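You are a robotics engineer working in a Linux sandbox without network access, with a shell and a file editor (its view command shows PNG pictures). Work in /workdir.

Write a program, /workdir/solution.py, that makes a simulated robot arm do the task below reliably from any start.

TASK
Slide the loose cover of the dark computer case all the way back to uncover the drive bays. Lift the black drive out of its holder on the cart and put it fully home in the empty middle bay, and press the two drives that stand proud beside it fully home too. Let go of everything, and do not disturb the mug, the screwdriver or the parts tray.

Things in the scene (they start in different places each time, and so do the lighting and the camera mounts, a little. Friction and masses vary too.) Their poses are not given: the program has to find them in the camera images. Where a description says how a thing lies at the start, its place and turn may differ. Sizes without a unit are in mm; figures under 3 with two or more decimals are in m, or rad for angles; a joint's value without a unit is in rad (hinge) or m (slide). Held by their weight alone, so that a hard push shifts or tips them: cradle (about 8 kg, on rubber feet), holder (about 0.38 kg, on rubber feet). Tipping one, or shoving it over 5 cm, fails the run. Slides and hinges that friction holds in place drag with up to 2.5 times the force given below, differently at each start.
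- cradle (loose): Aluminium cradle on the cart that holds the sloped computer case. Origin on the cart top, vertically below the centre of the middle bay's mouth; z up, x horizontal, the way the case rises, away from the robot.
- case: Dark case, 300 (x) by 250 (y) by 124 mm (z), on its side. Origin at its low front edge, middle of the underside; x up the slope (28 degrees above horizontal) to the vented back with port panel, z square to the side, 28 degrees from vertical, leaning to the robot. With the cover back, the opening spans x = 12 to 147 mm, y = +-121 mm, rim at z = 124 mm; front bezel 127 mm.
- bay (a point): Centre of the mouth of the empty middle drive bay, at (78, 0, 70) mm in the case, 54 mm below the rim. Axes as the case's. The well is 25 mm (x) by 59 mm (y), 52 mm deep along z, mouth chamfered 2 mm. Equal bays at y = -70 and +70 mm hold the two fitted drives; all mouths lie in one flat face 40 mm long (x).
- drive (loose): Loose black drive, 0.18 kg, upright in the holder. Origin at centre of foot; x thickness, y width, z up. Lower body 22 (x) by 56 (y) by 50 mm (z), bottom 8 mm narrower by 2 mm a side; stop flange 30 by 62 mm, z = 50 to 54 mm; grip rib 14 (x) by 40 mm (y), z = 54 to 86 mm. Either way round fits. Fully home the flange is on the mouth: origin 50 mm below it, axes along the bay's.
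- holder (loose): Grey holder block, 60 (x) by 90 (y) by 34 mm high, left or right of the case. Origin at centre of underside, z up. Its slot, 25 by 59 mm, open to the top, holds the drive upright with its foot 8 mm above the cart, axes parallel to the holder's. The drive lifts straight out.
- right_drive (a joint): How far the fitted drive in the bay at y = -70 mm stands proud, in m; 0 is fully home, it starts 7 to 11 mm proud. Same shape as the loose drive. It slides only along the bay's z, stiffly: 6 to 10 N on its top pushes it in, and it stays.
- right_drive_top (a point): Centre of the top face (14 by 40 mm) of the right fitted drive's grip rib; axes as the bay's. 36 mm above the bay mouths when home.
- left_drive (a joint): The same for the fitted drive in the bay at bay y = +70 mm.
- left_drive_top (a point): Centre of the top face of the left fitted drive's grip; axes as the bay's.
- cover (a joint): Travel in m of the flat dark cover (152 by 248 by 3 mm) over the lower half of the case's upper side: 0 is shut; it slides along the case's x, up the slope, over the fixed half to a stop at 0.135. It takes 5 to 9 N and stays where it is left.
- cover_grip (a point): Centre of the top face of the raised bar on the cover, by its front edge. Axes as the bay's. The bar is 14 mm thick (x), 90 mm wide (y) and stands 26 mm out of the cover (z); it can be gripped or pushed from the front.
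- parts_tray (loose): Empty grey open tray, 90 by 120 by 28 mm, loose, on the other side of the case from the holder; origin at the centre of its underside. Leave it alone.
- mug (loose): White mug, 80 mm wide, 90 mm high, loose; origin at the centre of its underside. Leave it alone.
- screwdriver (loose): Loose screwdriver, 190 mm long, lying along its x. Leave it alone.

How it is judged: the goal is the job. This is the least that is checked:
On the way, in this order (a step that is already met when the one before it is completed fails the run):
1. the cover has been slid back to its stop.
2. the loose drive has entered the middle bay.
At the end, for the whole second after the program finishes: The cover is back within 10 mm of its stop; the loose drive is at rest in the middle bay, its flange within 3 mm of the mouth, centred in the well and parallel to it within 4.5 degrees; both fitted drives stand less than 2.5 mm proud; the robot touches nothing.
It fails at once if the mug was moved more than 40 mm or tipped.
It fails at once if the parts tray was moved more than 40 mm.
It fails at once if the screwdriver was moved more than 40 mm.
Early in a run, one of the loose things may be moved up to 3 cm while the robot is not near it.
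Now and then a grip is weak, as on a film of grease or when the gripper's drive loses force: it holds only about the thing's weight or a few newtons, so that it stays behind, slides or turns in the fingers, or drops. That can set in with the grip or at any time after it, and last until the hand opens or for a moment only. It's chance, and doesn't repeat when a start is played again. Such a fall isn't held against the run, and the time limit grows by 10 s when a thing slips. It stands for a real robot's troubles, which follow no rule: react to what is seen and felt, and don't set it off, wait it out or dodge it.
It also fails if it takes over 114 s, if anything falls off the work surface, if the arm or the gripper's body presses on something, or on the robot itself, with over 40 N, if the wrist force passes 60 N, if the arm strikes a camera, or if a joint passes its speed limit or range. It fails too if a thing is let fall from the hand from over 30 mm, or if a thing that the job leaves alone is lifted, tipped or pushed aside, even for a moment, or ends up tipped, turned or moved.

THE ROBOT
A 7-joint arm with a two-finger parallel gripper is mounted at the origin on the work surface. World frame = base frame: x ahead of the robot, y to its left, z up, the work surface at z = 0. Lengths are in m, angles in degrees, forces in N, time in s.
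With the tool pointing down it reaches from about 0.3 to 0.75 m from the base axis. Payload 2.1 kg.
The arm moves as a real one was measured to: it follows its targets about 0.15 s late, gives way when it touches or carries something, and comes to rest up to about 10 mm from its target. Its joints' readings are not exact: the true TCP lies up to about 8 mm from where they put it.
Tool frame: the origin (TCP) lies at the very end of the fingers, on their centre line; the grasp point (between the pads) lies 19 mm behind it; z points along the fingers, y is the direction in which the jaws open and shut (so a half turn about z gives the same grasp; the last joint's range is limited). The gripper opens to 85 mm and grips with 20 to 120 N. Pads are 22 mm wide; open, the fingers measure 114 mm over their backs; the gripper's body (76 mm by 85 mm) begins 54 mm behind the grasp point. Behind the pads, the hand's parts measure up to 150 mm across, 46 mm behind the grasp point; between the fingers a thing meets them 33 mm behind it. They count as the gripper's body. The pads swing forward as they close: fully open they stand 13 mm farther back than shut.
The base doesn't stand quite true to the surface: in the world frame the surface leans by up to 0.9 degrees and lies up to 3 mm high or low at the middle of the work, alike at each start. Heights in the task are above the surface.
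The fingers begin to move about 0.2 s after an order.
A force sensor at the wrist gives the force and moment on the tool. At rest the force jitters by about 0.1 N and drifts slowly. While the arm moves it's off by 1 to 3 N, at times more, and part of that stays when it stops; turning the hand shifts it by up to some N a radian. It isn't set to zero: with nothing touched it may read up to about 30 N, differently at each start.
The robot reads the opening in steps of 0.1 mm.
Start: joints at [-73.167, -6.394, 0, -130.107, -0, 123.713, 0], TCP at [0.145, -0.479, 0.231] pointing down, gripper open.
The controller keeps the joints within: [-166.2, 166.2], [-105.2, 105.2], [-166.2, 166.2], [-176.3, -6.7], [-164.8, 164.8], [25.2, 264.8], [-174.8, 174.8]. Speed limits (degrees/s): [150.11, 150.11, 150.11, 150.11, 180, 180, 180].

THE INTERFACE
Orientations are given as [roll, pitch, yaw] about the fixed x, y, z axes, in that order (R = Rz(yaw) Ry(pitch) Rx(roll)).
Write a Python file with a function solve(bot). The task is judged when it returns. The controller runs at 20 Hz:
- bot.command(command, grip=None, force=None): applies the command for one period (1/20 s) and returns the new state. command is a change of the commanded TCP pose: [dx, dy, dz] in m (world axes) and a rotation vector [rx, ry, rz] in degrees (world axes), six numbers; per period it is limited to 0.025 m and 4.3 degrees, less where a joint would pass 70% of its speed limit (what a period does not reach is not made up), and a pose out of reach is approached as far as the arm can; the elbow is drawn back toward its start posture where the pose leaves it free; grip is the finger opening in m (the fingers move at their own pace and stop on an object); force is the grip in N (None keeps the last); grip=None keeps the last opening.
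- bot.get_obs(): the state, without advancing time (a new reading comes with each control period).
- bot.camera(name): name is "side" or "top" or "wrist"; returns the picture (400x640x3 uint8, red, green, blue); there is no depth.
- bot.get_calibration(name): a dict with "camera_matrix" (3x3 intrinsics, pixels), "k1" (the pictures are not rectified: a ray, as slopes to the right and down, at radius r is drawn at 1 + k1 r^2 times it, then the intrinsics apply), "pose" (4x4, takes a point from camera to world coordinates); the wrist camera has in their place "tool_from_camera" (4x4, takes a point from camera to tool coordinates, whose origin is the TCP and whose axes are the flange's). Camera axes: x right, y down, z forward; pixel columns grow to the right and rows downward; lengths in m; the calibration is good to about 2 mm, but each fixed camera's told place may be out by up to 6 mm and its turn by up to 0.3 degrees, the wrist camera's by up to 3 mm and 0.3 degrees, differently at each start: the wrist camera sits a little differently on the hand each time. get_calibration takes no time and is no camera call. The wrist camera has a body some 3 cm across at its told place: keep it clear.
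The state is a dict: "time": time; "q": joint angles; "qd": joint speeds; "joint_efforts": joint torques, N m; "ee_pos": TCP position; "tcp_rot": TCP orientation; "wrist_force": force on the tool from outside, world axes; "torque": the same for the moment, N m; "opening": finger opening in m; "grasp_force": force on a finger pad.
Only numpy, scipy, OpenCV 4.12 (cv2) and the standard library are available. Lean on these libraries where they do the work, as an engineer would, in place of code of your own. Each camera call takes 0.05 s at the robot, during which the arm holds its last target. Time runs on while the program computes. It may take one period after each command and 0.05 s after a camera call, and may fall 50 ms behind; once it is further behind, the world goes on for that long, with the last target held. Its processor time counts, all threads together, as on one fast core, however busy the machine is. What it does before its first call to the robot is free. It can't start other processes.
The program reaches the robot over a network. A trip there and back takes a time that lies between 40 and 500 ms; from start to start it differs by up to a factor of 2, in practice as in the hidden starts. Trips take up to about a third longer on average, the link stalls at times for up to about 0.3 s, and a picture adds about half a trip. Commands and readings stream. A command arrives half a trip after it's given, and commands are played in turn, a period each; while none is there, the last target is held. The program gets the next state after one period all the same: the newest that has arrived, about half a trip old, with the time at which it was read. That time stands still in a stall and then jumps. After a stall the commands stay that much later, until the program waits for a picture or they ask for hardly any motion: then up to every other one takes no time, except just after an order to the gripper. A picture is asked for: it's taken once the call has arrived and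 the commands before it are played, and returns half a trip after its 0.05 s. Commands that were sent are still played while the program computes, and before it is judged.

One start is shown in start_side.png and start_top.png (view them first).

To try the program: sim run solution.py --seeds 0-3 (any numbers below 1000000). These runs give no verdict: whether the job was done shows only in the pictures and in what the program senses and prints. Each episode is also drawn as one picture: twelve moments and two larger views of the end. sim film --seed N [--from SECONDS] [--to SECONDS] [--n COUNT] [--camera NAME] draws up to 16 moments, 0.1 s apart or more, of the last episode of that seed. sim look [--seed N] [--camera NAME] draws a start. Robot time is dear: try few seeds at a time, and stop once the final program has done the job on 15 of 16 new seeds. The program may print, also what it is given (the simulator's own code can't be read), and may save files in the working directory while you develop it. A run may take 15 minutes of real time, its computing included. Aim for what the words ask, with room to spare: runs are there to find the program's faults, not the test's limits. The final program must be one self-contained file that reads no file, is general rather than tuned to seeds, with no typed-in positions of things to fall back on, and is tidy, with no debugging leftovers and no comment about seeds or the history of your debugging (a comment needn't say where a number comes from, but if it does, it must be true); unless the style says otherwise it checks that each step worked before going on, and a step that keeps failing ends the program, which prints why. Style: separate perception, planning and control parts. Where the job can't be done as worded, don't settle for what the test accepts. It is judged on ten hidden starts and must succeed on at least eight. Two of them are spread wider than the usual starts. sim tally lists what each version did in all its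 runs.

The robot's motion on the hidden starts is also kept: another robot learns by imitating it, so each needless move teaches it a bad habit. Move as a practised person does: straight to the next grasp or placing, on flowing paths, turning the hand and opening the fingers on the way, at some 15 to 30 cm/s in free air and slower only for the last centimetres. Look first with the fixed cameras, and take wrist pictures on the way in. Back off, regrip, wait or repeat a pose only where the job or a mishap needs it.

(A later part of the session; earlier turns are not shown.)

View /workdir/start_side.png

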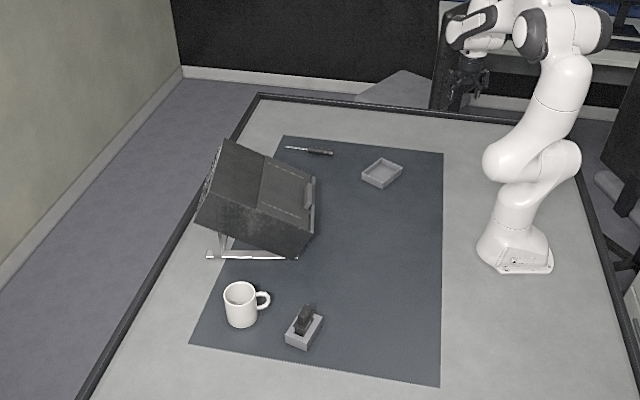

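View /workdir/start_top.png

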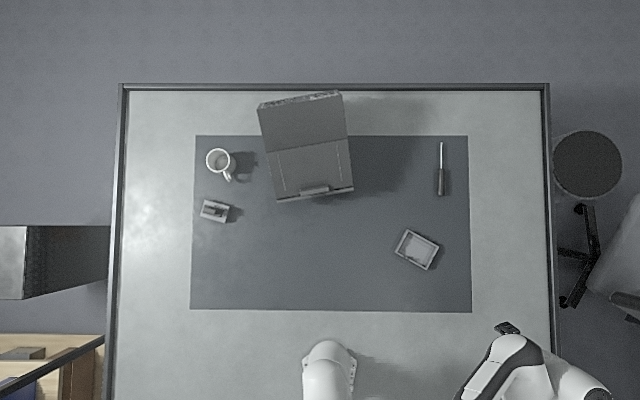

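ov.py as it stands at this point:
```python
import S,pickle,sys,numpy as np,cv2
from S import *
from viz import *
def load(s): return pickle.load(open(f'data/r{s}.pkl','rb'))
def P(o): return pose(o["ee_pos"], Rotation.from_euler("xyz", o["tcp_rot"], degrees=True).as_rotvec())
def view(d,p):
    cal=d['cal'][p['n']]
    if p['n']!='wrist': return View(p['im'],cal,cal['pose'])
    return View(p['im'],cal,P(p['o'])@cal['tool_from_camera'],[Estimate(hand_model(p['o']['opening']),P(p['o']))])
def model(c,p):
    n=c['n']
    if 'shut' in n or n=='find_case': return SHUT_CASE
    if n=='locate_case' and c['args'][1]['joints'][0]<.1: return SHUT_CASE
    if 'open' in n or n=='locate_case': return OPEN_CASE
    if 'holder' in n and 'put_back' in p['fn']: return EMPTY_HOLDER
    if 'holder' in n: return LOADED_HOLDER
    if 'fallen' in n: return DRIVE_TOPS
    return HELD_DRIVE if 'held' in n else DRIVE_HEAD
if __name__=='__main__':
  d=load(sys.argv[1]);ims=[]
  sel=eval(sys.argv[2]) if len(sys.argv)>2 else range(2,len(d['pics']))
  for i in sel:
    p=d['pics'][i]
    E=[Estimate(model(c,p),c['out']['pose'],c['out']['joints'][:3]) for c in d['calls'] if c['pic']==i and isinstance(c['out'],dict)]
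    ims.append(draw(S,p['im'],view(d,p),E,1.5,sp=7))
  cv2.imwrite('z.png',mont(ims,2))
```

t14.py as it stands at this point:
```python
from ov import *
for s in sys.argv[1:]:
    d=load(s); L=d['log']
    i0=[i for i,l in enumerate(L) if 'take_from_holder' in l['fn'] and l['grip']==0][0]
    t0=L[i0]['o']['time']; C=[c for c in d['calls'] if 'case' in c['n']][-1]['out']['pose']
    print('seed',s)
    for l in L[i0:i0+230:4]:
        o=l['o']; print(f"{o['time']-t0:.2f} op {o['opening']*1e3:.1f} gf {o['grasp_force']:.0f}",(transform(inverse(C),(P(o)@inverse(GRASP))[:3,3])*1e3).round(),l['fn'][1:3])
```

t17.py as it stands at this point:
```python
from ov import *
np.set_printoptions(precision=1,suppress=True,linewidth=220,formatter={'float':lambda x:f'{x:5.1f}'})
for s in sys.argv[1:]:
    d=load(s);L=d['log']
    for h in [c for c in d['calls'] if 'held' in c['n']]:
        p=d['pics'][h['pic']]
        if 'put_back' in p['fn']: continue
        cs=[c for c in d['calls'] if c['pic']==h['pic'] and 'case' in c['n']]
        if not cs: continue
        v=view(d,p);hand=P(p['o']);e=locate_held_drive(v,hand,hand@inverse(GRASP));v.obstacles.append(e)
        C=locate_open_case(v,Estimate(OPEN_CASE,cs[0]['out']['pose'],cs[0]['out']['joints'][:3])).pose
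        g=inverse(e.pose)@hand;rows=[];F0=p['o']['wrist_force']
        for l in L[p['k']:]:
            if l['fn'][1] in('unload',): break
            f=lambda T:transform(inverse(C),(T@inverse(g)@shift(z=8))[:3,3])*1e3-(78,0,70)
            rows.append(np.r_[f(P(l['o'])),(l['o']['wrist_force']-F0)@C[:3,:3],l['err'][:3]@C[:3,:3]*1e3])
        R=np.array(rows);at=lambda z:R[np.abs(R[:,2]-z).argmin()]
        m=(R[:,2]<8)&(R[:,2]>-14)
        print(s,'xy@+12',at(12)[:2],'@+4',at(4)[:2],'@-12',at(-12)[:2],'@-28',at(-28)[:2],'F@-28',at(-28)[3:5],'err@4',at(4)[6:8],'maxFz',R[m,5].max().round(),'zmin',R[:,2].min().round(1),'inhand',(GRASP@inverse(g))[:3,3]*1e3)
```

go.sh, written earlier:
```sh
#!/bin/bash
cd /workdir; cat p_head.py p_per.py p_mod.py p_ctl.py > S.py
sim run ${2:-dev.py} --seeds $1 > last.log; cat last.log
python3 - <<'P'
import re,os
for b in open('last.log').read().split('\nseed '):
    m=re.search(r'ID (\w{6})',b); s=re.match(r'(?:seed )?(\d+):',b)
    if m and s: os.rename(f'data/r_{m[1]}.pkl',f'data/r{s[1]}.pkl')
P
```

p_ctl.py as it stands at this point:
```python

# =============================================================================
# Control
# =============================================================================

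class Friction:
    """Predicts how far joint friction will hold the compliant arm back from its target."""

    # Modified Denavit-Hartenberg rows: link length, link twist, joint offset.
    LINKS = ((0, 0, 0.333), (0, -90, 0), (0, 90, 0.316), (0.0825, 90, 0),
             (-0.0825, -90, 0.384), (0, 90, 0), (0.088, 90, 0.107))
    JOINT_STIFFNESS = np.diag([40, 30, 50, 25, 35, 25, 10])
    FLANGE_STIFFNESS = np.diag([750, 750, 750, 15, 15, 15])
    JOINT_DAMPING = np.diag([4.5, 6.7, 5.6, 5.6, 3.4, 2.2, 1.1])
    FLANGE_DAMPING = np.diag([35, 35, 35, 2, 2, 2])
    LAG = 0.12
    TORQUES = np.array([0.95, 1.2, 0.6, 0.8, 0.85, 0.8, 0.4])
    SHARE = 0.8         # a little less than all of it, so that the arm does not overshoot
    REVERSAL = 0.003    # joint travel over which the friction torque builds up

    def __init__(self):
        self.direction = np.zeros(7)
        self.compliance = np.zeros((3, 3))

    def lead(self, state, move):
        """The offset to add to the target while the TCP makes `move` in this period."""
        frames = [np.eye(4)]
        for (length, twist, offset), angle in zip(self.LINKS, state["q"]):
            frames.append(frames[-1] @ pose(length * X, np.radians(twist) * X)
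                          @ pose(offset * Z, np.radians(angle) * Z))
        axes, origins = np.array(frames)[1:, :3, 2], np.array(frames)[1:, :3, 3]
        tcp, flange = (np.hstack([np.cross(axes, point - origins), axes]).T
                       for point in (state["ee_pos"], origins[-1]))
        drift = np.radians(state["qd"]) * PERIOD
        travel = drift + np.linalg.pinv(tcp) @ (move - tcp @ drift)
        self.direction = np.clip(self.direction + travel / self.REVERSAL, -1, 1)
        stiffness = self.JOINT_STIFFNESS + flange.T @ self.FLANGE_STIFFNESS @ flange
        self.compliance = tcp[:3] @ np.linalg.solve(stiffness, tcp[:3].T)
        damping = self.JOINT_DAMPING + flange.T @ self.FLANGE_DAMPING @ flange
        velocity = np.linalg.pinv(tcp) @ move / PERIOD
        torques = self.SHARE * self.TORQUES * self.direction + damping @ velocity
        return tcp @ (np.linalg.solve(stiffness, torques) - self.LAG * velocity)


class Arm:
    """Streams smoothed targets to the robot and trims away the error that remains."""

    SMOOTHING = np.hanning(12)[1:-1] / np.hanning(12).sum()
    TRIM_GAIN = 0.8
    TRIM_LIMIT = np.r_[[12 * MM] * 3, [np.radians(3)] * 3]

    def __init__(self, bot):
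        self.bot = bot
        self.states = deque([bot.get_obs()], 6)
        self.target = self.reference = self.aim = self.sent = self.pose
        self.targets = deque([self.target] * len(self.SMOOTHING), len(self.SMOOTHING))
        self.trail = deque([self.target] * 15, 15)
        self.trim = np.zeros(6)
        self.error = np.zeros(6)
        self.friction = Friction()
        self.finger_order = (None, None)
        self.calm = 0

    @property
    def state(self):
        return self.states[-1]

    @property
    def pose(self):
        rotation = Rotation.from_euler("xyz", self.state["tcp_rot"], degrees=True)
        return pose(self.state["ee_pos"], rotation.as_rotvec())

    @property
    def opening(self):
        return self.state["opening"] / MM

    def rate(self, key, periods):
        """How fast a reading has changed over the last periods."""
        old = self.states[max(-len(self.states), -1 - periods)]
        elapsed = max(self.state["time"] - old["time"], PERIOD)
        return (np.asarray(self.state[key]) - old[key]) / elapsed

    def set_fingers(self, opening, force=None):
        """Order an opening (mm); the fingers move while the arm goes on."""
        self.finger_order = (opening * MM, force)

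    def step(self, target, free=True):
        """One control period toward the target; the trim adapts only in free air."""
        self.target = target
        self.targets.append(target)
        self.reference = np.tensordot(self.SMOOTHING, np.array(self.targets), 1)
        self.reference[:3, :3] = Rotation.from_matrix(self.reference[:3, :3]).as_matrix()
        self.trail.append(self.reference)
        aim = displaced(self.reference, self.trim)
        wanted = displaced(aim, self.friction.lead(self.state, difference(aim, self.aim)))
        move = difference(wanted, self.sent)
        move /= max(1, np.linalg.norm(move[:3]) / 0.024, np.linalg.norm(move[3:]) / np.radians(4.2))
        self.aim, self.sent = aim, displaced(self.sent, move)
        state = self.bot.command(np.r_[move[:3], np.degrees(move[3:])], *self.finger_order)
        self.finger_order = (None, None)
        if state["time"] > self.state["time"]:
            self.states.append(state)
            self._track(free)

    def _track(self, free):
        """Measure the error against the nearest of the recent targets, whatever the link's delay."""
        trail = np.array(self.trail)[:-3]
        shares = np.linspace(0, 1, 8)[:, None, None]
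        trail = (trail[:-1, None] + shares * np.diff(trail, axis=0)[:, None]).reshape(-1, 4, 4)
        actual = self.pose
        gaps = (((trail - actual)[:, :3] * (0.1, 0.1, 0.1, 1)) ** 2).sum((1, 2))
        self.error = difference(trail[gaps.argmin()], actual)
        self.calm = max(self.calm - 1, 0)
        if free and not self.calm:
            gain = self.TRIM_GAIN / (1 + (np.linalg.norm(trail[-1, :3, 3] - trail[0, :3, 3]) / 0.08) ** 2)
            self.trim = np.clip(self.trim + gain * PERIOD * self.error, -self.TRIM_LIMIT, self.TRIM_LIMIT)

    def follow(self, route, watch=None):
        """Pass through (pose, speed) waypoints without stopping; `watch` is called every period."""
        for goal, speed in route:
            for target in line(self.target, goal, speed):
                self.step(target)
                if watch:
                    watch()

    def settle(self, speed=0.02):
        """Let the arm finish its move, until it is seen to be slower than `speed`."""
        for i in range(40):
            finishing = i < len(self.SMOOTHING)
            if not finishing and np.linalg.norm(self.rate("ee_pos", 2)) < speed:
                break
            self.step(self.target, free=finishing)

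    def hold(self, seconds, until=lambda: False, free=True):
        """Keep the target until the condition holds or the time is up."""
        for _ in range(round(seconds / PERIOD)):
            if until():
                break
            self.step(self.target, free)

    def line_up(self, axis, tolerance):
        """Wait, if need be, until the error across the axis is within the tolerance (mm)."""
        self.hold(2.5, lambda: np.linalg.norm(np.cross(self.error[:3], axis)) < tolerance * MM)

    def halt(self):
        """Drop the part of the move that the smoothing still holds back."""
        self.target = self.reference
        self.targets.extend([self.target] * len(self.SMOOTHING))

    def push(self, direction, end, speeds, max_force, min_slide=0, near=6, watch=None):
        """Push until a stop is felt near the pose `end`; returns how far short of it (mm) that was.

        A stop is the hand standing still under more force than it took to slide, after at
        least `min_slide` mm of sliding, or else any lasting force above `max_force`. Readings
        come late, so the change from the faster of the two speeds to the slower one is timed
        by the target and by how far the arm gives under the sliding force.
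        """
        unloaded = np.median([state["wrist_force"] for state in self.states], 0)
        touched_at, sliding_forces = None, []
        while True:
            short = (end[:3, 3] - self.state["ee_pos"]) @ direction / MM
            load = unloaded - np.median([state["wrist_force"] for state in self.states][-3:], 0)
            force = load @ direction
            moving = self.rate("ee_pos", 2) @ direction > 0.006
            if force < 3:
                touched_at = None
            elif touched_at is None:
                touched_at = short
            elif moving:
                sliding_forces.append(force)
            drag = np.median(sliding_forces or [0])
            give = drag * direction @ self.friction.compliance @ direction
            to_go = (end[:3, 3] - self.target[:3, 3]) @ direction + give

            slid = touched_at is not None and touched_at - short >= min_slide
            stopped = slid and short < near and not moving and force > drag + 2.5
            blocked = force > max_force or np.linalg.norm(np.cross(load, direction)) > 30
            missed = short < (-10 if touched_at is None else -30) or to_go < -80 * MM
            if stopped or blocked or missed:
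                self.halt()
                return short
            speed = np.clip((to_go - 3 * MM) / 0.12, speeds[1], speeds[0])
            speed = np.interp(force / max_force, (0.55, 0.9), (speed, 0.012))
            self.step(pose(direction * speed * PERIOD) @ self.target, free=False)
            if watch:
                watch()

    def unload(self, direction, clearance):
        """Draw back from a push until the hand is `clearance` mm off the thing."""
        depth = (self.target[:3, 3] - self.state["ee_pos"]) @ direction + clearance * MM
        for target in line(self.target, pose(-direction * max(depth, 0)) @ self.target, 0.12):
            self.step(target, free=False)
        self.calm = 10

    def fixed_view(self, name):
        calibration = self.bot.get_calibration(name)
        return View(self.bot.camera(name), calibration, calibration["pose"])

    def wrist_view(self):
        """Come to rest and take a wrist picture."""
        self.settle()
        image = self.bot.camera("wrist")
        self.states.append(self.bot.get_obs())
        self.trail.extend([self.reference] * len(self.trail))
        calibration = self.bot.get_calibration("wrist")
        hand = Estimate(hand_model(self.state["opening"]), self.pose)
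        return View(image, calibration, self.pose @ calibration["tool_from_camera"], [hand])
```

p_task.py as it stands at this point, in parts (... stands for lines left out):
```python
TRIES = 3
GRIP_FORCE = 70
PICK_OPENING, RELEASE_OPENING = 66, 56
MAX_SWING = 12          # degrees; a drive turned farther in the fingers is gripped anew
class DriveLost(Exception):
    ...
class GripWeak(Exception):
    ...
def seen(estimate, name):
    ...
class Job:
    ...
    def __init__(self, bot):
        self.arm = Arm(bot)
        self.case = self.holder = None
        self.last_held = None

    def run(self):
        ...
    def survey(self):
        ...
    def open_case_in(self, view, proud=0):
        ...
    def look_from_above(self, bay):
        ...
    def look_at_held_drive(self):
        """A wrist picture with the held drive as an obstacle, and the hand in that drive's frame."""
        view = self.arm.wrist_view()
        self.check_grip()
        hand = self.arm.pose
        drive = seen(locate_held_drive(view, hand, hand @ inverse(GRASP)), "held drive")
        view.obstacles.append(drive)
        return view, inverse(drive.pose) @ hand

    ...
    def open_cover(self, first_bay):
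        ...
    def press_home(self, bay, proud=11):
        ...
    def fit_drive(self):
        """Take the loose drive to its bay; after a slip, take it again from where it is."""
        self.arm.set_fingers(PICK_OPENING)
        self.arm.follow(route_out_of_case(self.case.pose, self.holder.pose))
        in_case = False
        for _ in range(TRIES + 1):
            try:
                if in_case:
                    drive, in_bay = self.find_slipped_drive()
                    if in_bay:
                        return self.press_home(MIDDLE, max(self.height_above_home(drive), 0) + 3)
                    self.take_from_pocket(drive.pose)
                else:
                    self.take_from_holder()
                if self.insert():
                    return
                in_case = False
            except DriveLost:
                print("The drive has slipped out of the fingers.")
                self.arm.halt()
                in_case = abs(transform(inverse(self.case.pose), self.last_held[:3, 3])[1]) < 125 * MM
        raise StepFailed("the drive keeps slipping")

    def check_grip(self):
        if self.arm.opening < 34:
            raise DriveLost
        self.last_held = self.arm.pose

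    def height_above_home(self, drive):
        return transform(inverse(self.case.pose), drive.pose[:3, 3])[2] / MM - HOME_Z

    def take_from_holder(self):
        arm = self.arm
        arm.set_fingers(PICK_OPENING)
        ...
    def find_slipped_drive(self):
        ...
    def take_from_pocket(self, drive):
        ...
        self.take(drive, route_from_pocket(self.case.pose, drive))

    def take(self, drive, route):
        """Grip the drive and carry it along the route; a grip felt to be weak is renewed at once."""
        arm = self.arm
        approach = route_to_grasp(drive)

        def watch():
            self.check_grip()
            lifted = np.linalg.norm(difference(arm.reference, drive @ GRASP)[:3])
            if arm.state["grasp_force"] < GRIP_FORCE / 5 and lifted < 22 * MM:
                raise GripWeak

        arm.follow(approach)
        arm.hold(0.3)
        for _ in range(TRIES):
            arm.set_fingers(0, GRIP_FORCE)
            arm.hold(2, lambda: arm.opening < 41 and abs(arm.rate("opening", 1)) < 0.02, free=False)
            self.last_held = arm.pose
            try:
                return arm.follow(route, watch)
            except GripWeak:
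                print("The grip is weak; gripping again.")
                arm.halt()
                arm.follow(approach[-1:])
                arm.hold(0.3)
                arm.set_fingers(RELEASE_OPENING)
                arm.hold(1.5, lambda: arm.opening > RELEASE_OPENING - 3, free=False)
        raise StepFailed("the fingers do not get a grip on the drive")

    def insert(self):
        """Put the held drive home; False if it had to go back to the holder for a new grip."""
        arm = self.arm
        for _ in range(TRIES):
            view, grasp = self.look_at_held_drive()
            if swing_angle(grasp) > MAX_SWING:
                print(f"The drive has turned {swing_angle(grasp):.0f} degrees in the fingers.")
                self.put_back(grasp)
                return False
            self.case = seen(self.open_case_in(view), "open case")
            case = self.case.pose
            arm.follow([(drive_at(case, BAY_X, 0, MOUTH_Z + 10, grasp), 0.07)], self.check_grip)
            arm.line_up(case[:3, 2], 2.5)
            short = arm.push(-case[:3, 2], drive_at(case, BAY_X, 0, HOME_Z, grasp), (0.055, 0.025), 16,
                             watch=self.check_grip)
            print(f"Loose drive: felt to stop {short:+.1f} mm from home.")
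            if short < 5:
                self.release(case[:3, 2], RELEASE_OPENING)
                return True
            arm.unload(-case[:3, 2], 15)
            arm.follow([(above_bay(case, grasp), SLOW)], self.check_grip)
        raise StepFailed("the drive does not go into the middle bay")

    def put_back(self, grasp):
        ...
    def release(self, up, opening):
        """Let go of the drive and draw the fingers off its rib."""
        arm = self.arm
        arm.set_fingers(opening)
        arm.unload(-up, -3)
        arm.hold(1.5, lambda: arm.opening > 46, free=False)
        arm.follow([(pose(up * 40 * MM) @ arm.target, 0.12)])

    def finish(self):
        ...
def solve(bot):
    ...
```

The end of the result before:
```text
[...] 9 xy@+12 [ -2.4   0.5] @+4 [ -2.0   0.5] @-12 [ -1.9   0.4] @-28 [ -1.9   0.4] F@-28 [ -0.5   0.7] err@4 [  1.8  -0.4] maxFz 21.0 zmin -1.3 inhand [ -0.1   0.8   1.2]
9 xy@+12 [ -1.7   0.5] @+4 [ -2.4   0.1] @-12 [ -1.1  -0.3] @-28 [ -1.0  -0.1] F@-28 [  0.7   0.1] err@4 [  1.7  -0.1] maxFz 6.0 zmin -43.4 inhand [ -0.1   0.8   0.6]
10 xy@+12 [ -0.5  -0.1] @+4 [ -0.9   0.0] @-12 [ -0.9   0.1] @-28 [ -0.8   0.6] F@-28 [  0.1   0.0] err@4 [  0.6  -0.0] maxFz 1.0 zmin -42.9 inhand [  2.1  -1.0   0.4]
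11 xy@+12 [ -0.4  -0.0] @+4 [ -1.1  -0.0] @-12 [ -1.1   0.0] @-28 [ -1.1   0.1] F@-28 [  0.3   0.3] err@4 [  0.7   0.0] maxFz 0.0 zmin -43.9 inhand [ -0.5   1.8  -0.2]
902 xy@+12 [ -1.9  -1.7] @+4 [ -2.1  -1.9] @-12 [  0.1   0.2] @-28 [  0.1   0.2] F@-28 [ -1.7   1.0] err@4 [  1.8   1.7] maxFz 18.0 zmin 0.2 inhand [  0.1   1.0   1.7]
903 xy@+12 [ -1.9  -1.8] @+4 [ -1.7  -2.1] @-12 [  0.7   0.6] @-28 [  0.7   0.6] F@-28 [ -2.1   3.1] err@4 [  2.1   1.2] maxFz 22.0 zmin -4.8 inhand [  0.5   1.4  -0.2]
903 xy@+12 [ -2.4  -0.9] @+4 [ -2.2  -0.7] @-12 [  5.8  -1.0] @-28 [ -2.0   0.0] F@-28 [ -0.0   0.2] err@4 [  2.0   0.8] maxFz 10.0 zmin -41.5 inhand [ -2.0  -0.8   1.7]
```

```bash
cd /workdir; python3 - <<'E'
def sub(f,a,b):
    s=open(f).read(); assert s.count(a)==1,(f,a,s.count(a)); open(f,'w').write(s.replace(a,b))
sub('p_ctl.py','self.step(pose(direction * speed * PERIOD) @ self.target, free=False)','self.step(pose(direction * speed * PERIOD) @ self.target, free=touched_at is None)')
sub('p_task.py','''        arm.set_fingers(opening)
        arm.unload(-up, -3)
''','''        arm.unload(-up, -3)
        arm.set_fingers(opening)
''')
sub('p_task.py','''arm.follow([(drive_at(case, BAY_X, 0, MOUTH_Z + 10, grasp), 0.07)], self.check_grip)''','''arm.follow([(inserting_pose(case, 60, grasp), 0.07)], self.check_grip)''')
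sub('p_task.py','''drive_at(case, BAY_X, 0, HOME_Z, grasp), (0.055, 0.025), 16,
                             watch=self.check_grip)''','''inserting_pose(case, 0, grasp), (0.055, 0.025), 16,
                             watch=self.check_grip)''')
sub('p_plan.py','''def route_from_holder(''','''def inserting_pose(case, height, grasp):
    """The held drive `height` mm above home, aimed 1 mm up the slope as the arm hangs low going down."""
    return drive_at(case, BAY_X + 1, 0, HOME_Z + height, grasp)


def route_from_holder(''')
E
echo '{"after":50,"grip":0.0408,"dur":1000}' > fault.json; cp data/r4.pkl data/keep_r4.pkl; ./go.sh 4 fault.py; cp data/r4.pkl data/r904.pkl; cp data/keep_r4.pkl data/r4.pkl; python3 ov.py 904 "range(5,min(9,len(d['pics'])))"
```

View /workdir/z.png

```text
seed 4: ran (36.36 s, 0.72 s of it while the program computed)
  peaks (forces smoothed over 0.04 s; joint_speed as a share of its limit): {'wrist_N': 29.63, 'joint_speed': 0.32}
  printed:
    Cover: felt to stop at 138 mm, seen at 137 mm.
    Left drive: felt to stop +2.5 mm from home.
    Right drive: felt to stop +0.9 mm from home.
    The grip is weak; gripping again.
    Loose drive: felt to stop -0.2 mm from home.
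    Seen at the end: cover at 135 mm; drives -0.7, -3.1, -0.6 mm from home.
    Done: the cover is back and all three drives are home.
    sup case:0.77/0.53 holder:0.57/0.44 shut_case:0.81/0.40 open_case:0.80/0.35 holder:0.73/0.30 held_drive:0.67/0.10 open_case:0.84/0.25 open_case:0.76/0.26 bay_drive:0.65/0.02
    moved [array([ 25.2, -16.5,   6. ]), array([-0.3,  2.9,  2. ]), array([ 3.8, -6. ,  8.8]), array([ 1.2, -0.9, -0.3]), array([-0.1,  0.9,  0.1])]
    ID 75add5
seed 4 drawn, picture: /workdir/pics/film_38_4.png
1 run
```

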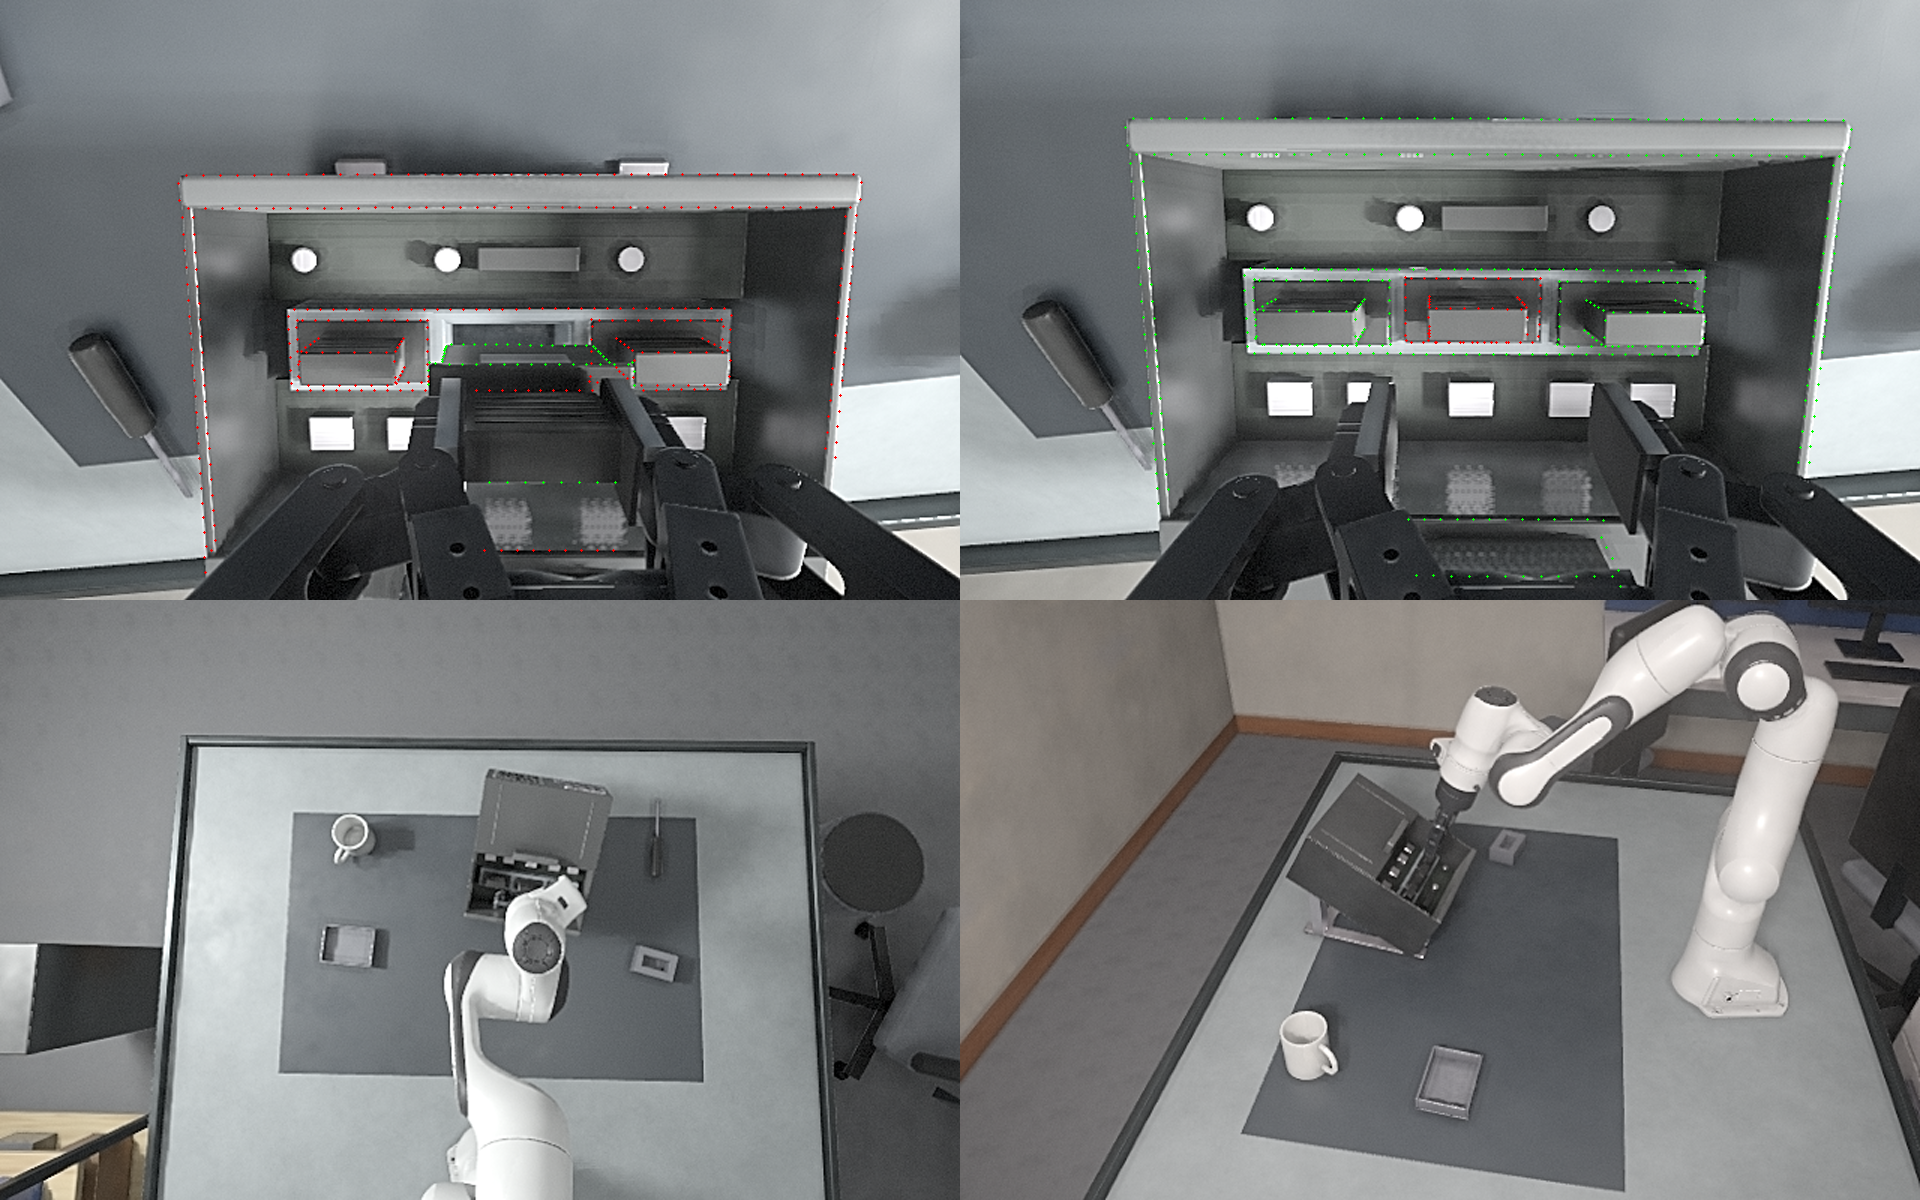

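```bash
cd /workdir; python3 t14.py 904 | head -28; python3 t17.py 904; cp data/r4.pkl data/keep_r4.pkl; ./go.sh 4 fault.py; cp data/r4.pkl data/r905.pkl; cp data/keep_r4.pkl data/r4.pkl; python3 ov.py 905 "range(5,min(9,len(d['pics'])))"
```

View /workdir/z.png

```text
seed 904
0.00 op 66.0 gf 0 [ -66. -326.   55.] ['hold', 'take']
0.20 op 66.0 gf 0 [ -73. -327.   43.] ['hold', 'take']
0.41 op 66.0 gf 0 [ -81. -327.   32.] ['hold', 'take']
0.58 op 54.1 gf 0 [ -83. -328.   28.] ['hold', 'take']
0.80 op 38.8 gf 70 [ -83. -328.   27.] ['follow', 'take']
1.00 op 39.9 gf 8 [ -83. -328.   27.] ['follow', 'take']
1.21 op 39.9 gf 4 [ -83. -328.   27.] ['hold', 'take']
1.37 op 39.9 gf 4 [ -83. -328.   27.] ['hold', 'take']
1.60 op 39.9 gf 4 [ -80. -328.   28.] ['hold', 'take']
1.77 op 39.9 gf 4 [ -80. -328.   29.] ['hold', 'take']
2.01 op 55.1 gf 0 [ -81. -328.   28.] ['hold', 'take']
2.21 op 56.0 gf 0 [ -82. -328.   29.] ['hold', 'take']
2.41 op 56.0 gf 0 [ -82. -328.   28.] ['hold', 'take']
2.61 op 47.7 gf 0 [ -82. -328.   28.] ['hold', 'take']
2.78 op 38.8 gf 70 [ -81. -328.   28.] ['follow', 'take']
2.97 op 38.8 gf 70 [ -81. -328.   28.] ['follow', 'take']
3.19 op 38.8 gf 70 [ -81. -328.   28.] ['follow', 'take']
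3.41 op 38.8 gf 70 [ -81. -328.   28.] ['follow', 'take']
3.61 op 38.8 gf 70 [ -80. -328.   29.] ['follow', 'take']
3.81 op 38.8 gf 70 [ -72. -329.   43.] ['follow', 'take']
4.01 op 38.8 gf 70 [ -52. -329.   71.] ['follow', 'take']
4.19 op 38.8 gf 70 [ -30. -315.   99.] ['follow', 'take']
4.41 op 38.8 gf 70 [   5. -269.  121.] ['follow', 'take']
4.61 op 38.8 gf 70 [  39. -220.  143.] ['follow', 'take']
4.81 op 38.8 gf 70 [  58. -174.  160.] ['follow', 'take']
4.98 op 38.8 gf 70 [  64. -127.  162.] ['settle', 'wrist_view']
5.19 op 38.8 gf 70 [ 69. -70. 159.] ['settle', 'wrist_view']
904 xy@+12 [  0.6  -0.1] @+4 [  0.0   0.0] @-12 [  0.2  -0.1] @-28 [  0.5   0.1] F@-28 [  0.1  -0.3] err@4 [  0.5  -0.0] maxFz -0.0 zmin -42.2 inhand [  0.9   0.5  -0.8]
seed 4: ran (32.02 s, 0.95 s of it while the program computed)
  peaks (forces smoothed over 0.04 s; joint_speed as a share of its limit): {'wrist_N': 29.85, 'joint_speed': 0.34}
  printed:
    Cover: felt to stop at 137 mm, seen at 135 mm.
    Left drive: felt to stop +2.7 mm from home.
    Right drive: felt to stop +1.0 mm from home.
    FAULT at 24.5
    The drive has slipped out of the fingers.
    Stopped: the drive is not in its holder.
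    sup case:0.77/0.45 holder:0.57/0.23 shut_case:0.79/0.55 open_case:0.78/0.39 holder:0.71/0.38 holder:0.51/0.30
    moved [array([ 25.9, -17.8,   5. ]), array([-0.5,  4.1,  2.7]), array([ 3.9, -5.8,  9. ]), array([-0. , -0.3,  1.3])]
    ID 75add5
seed 4 drawn, picture: /workdir/pics/film_39_4.png
1 run
```

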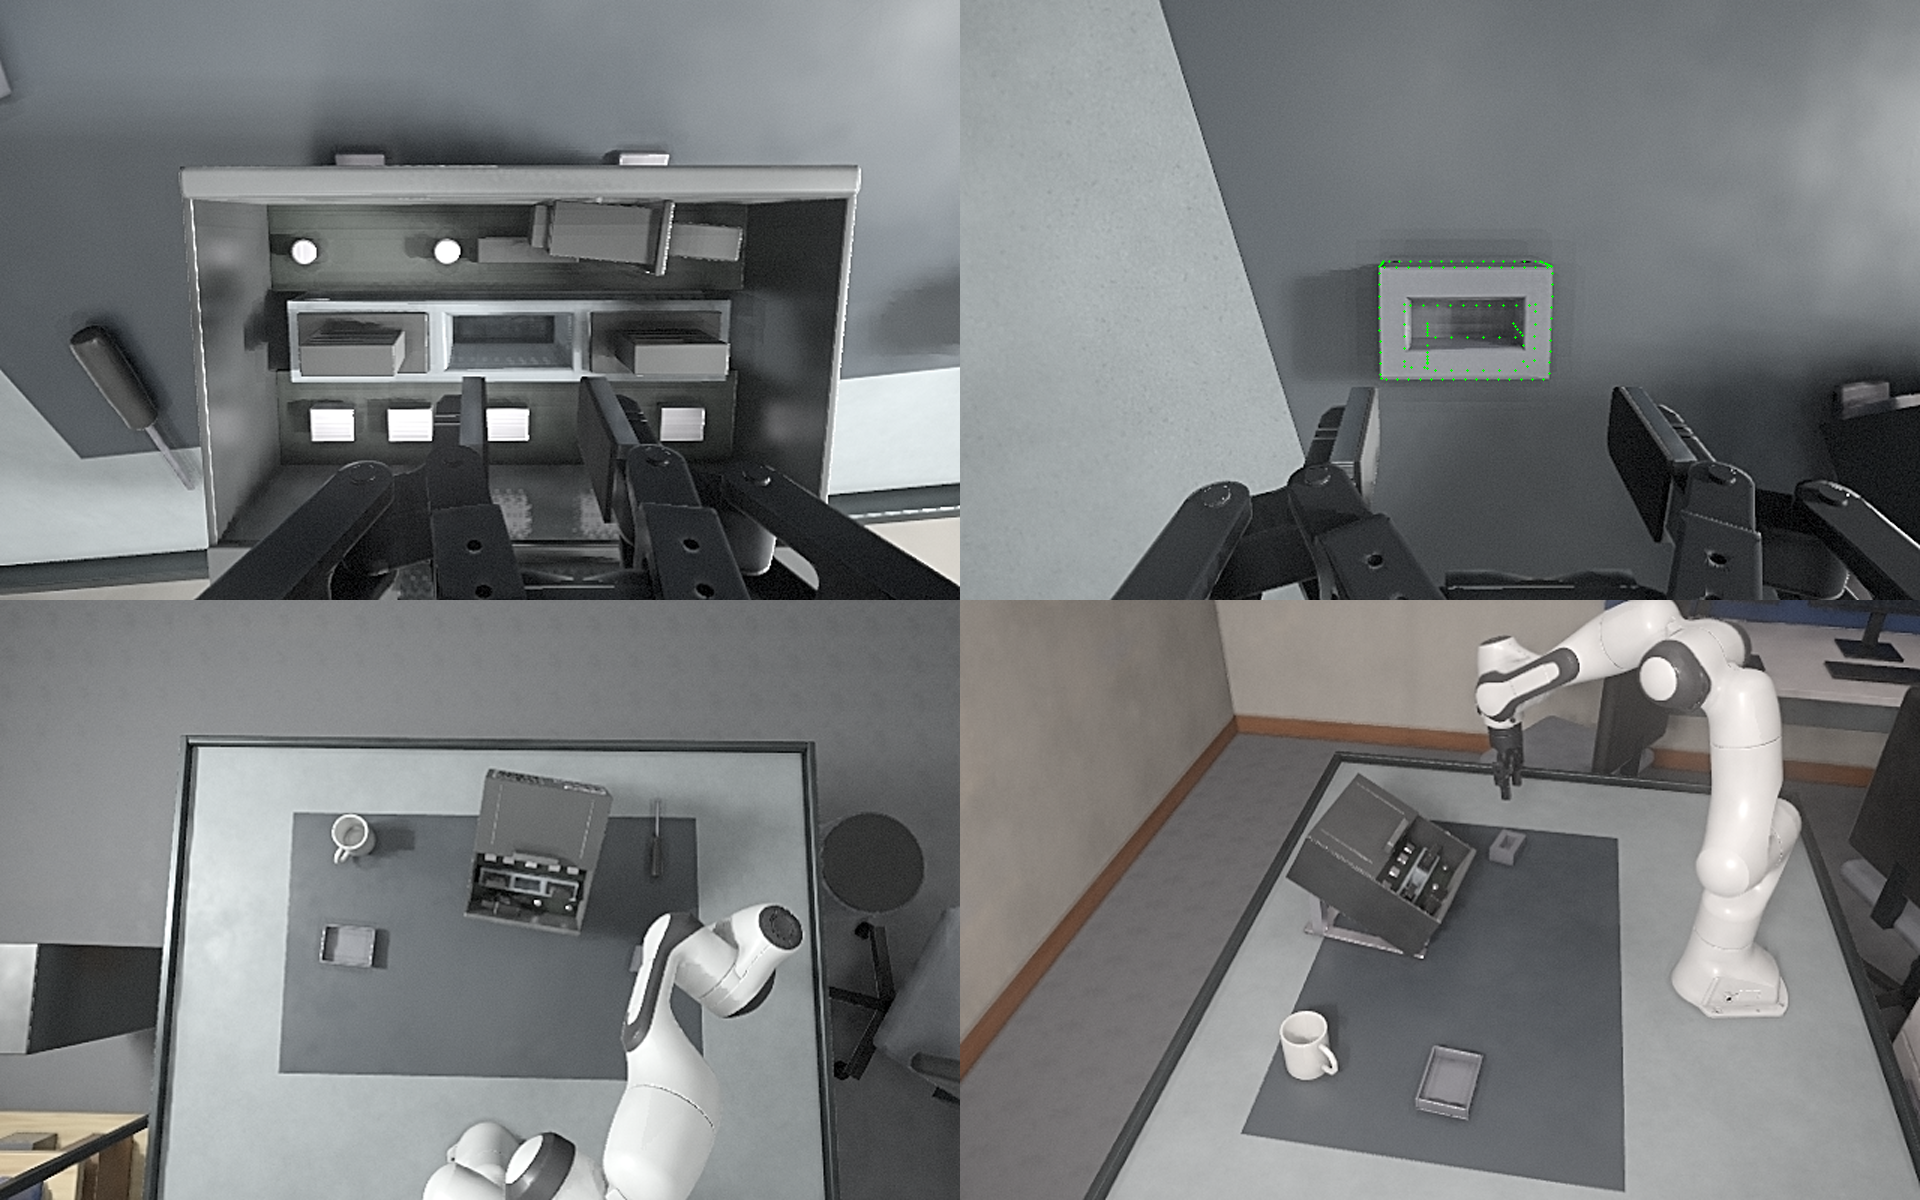

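```bash
cd /workdir; python3 - <<'E'
def sub(f,a,b,n=1):
    s=open(f).read(); assert s.count(a)==n,(f,a,s.count(a)); open(f,'w').write(s.replace(a,b))
c='p_ctl.py';t='p_task.py'
sub(c,'min_slide=0, near=6, watch=None):','min_slide=0, near=6):')
sub(c,'''free=touched_at is None)
            if watch:
                watch()
''','''free=touched_at is None)
''')
sub(c,'''    def follow(self, route, watch=None):
        """Pass through (pose, speed) waypoints without stopping; `watch` is called every period."""''','''    def follow(self, route):
        """Pass through (pose, speed) waypoints without stopping."""''')
sub(c,'''                self.step(target)
                if watch:
                    watch()
''','''                self.step(target)
''')
sub(c,'''            self._track(free)

''','''            self._track(free)
        if self.guard:
            self.guard()

''')
sub(c,"        self.calm = 0\n","        self.trim_pause = 0     # periods for which a released contact still shows in the readings\n        self.guard = None       # called every period; it breaks off a move by raising\n")
s=open(c).read().replace('self.calm','self.trim_pause');open(c,'w').write(s)
sub(t,', self.check_grip)',')',5)
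sub(t,''', 16,
                             watch=self.check_grip)''',', 16)')
sub(t,'''        self.check_grip()
        hand = self.arm.pose''','''        hand = self.arm.pose''')
sub(t,'''    def check_grip(self):
        if self.arm.opening < 34:
            raise DriveLost
        self.last_held = self.arm.pose
''','''    def watch_grip(self):
        """Guard for every move with the drive in the fingers."""
        arm = self.arm
        lifted = np.linalg.norm(difference(arm.reference, self.gripped_at)[:3])
        if arm.opening < 34:
            raise DriveLost
        if arm.state["grasp_force"] < GRIP_FORCE / 5 and lifted < 22 * MM:
            raise GripWeak
''')
s=open(t).read()
a=s.index("\n        def watch():");b=s.index("        arm.follow(approach)\n")
s=s[:a]+s[b:];open(t,'w').write(s)
sub(t,'''            self.last_held = arm.pose
            try:
                return arm.follow(route, watch)
            except GripWeak:
                print("The grip is weak; gripping again.")
''','''            try:
                arm.guard = self.watch_lift
                arm.follow(route[:1])
                arm.guard = self.watch_grip
                return arm.follow(route[1:])
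            except GripWeak:
                print("The grip is weak; gripping again.")
                arm.guard = None
''')
s=open(t).read()
a=s.index("    def watch_grip");b=s.index("    def height_above_home")
s=s[:a]+'''    def watch_grip(self):
        if self.arm.opening < 34:
            raise DriveLost

    def watch_lift(self):
        self.watch_grip()
        if self.arm.state["grasp_force"] < GRIP_FORCE / 5:
            raise GripWeak

'''+s[b:];open(t,'w').write(s)
sub(t,"        self.last_held = None\n","")
sub(t,'''                self.arm.halt()
                in_case = abs(transform(inverse(self.case.pose), self.last_held[:3, 3])[1]) < 125 * MM''','''                self.arm.guard = None
                self.arm.halt()
                in_case = abs(transform(inverse(self.case.pose), self.arm.pose[:3, 3])[1]) < 125 * MM''')
sub(t,'''        arm.unload(-up, -3)
''','''        arm.guard = None
        arm.unload(-up, -3)
''')
E
grep -n "route_from_holder" -A4 p_plan.py; sed -n '/def take(self/,/def insert/p' p_task.py
```

```text
111:def route_from_holder(case, holder):
112-    """Straight up out of the holder, then over the wall to above the middle bay."""
113-    return [(drive_at(holder, 0, 0, 30, GRASP), SLOW), (drive_at(holder, 0, 0, 85, GRASP), BRISK),
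114-            *over_wall(case, holder, GRASP), (above_bay(case, GRASP), BRISK)]
115-
    def take(self, drive, route):
        """Grip the drive and carry it along the route; a grip felt to be weak is renewed at once."""
        arm = self.arm
        approach = route_to_grasp(drive)
        arm.follow(approach)
        arm.hold(0.3)
        for _ in range(TRIES):
            arm.set_fingers(0, GRIP_FORCE)
            arm.hold(2, lambda: arm.opening < 41 and abs(arm.rate("opening", 1)) < 0.02, free=False)
            try:
                arm.guard = self.watch_lift
                arm.follow(route[:1])
                arm.guard = self.watch_grip
                return arm.follow(route[1:])
            except GripWeak:
                print("The grip is weak; gripping again.")
                arm.guard = None
                arm.halt()
                arm.follow(approach[-1:])
                arm.hold(0.3)
                arm.set_fingers(RELEASE_OPENING)
                arm.hold(1.5, lambda: arm.opening > RELEASE_OPENING - 3, free=False)
        raise StepFailed("the fingers do not get a grip on the drive")

    def insert(self):
```

```bash
cd /workdir; python3 - <<'E'
def sub(f,a,b,n=1):
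    s=open(f).read(); assert s.count(a)==n,(f,a,s.count(a)); open(f,'w').write(s.replace(a,b))
t='p_task.py'
sub(t,'''    def watch_lift(self):
        self.watch_grip()
        if self.arm.state["grasp_force"] < GRIP_FORCE / 5:
            raise GripWeak

''','')
sub(t,'''        approach = route_to_grasp(drive)
        arm.follow(approach)
''','''        approach = route_to_grasp(drive)

        def watch_lift():
            self.watch_grip()
            lifted = np.linalg.norm(difference(arm.reference, drive @ GRASP)[:3])
            if arm.state["grasp_force"] < GRIP_FORCE / 5 and lifted < 22 * MM:
                raise GripWeak

        arm.follow(approach)
''')
sub(t,'''                arm.guard = self.watch_lift
                arm.follow(route[:1])
                arm.guard = self.watch_grip
                return arm.follow(route[1:])
''','''                arm.guard = watch_lift
                arm.follow(route)
                arm.guard = self.watch_grip
                return
''')
E
echo '{"after":72,"grip":0.0404,"dur":1000}' > fault.json; ./go.sh 4 fault.py; cp data/r4.pkl data/r906.pkl; cp data/keep_r4.pkl data/r4.pkl; python3 ov.py 906 "range(5,min(9,len(d['pics'])))"
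```

View /workdir/z.png

```text
seed 4: ran (43.43 s, 1.02 s of it while the program computed)
  peaks (forces smoothed over 0.04 s; joint_speed as a share of its limit): {'wrist_N': 29.55, 'joint_speed': 0.33}
  printed:
    Cover: felt to stop at 138 mm, seen at 137 mm.
    Left drive: felt to stop +2.2 mm from home.
    Right drive: felt to stop +0.9 mm from home.
    FAULT at 25.9833
    The drive has slipped out of the fingers.
    Loose drive: felt to stop -1.9 mm from home.
    Seen at the end: cover at 135 mm; drives -0.6, -0.4, -0.6 mm from home.
    Done: the cover is back and all three drives are home.
    sup case:0.77/0.53 holder:0.57/0.40 shut_case:0.81/0.62 open_case:0.79/0.38 holder:0.73/0.28 held_drive:0.68/0.10 open_case:0.83/0.22 open_case:0.75/0.42 bay_drive:0.51/0.04 fallen_drive:0.75/0.46 held_drive:0.71/0.08 open_case:0.82/0.17 open_case:0.73/0.25 bay_drive:0.76/0.02
    moved [array([ 25.3, -16.4,   5.9]), array([-0.6,  2.9,  2.3]), array([ 3.9, -6. ,  8.8]), array([ 1.5, -1. , -0.5]), array([-0.2,  0.7, -0. ]), array([ 0.4, -0.2,  0. ]), array([-0.4,  0.3,  0.1])]
    ID 75add5
seed 4 drawn, picture: /workdir/pics/film_40_4.png
1 run
```

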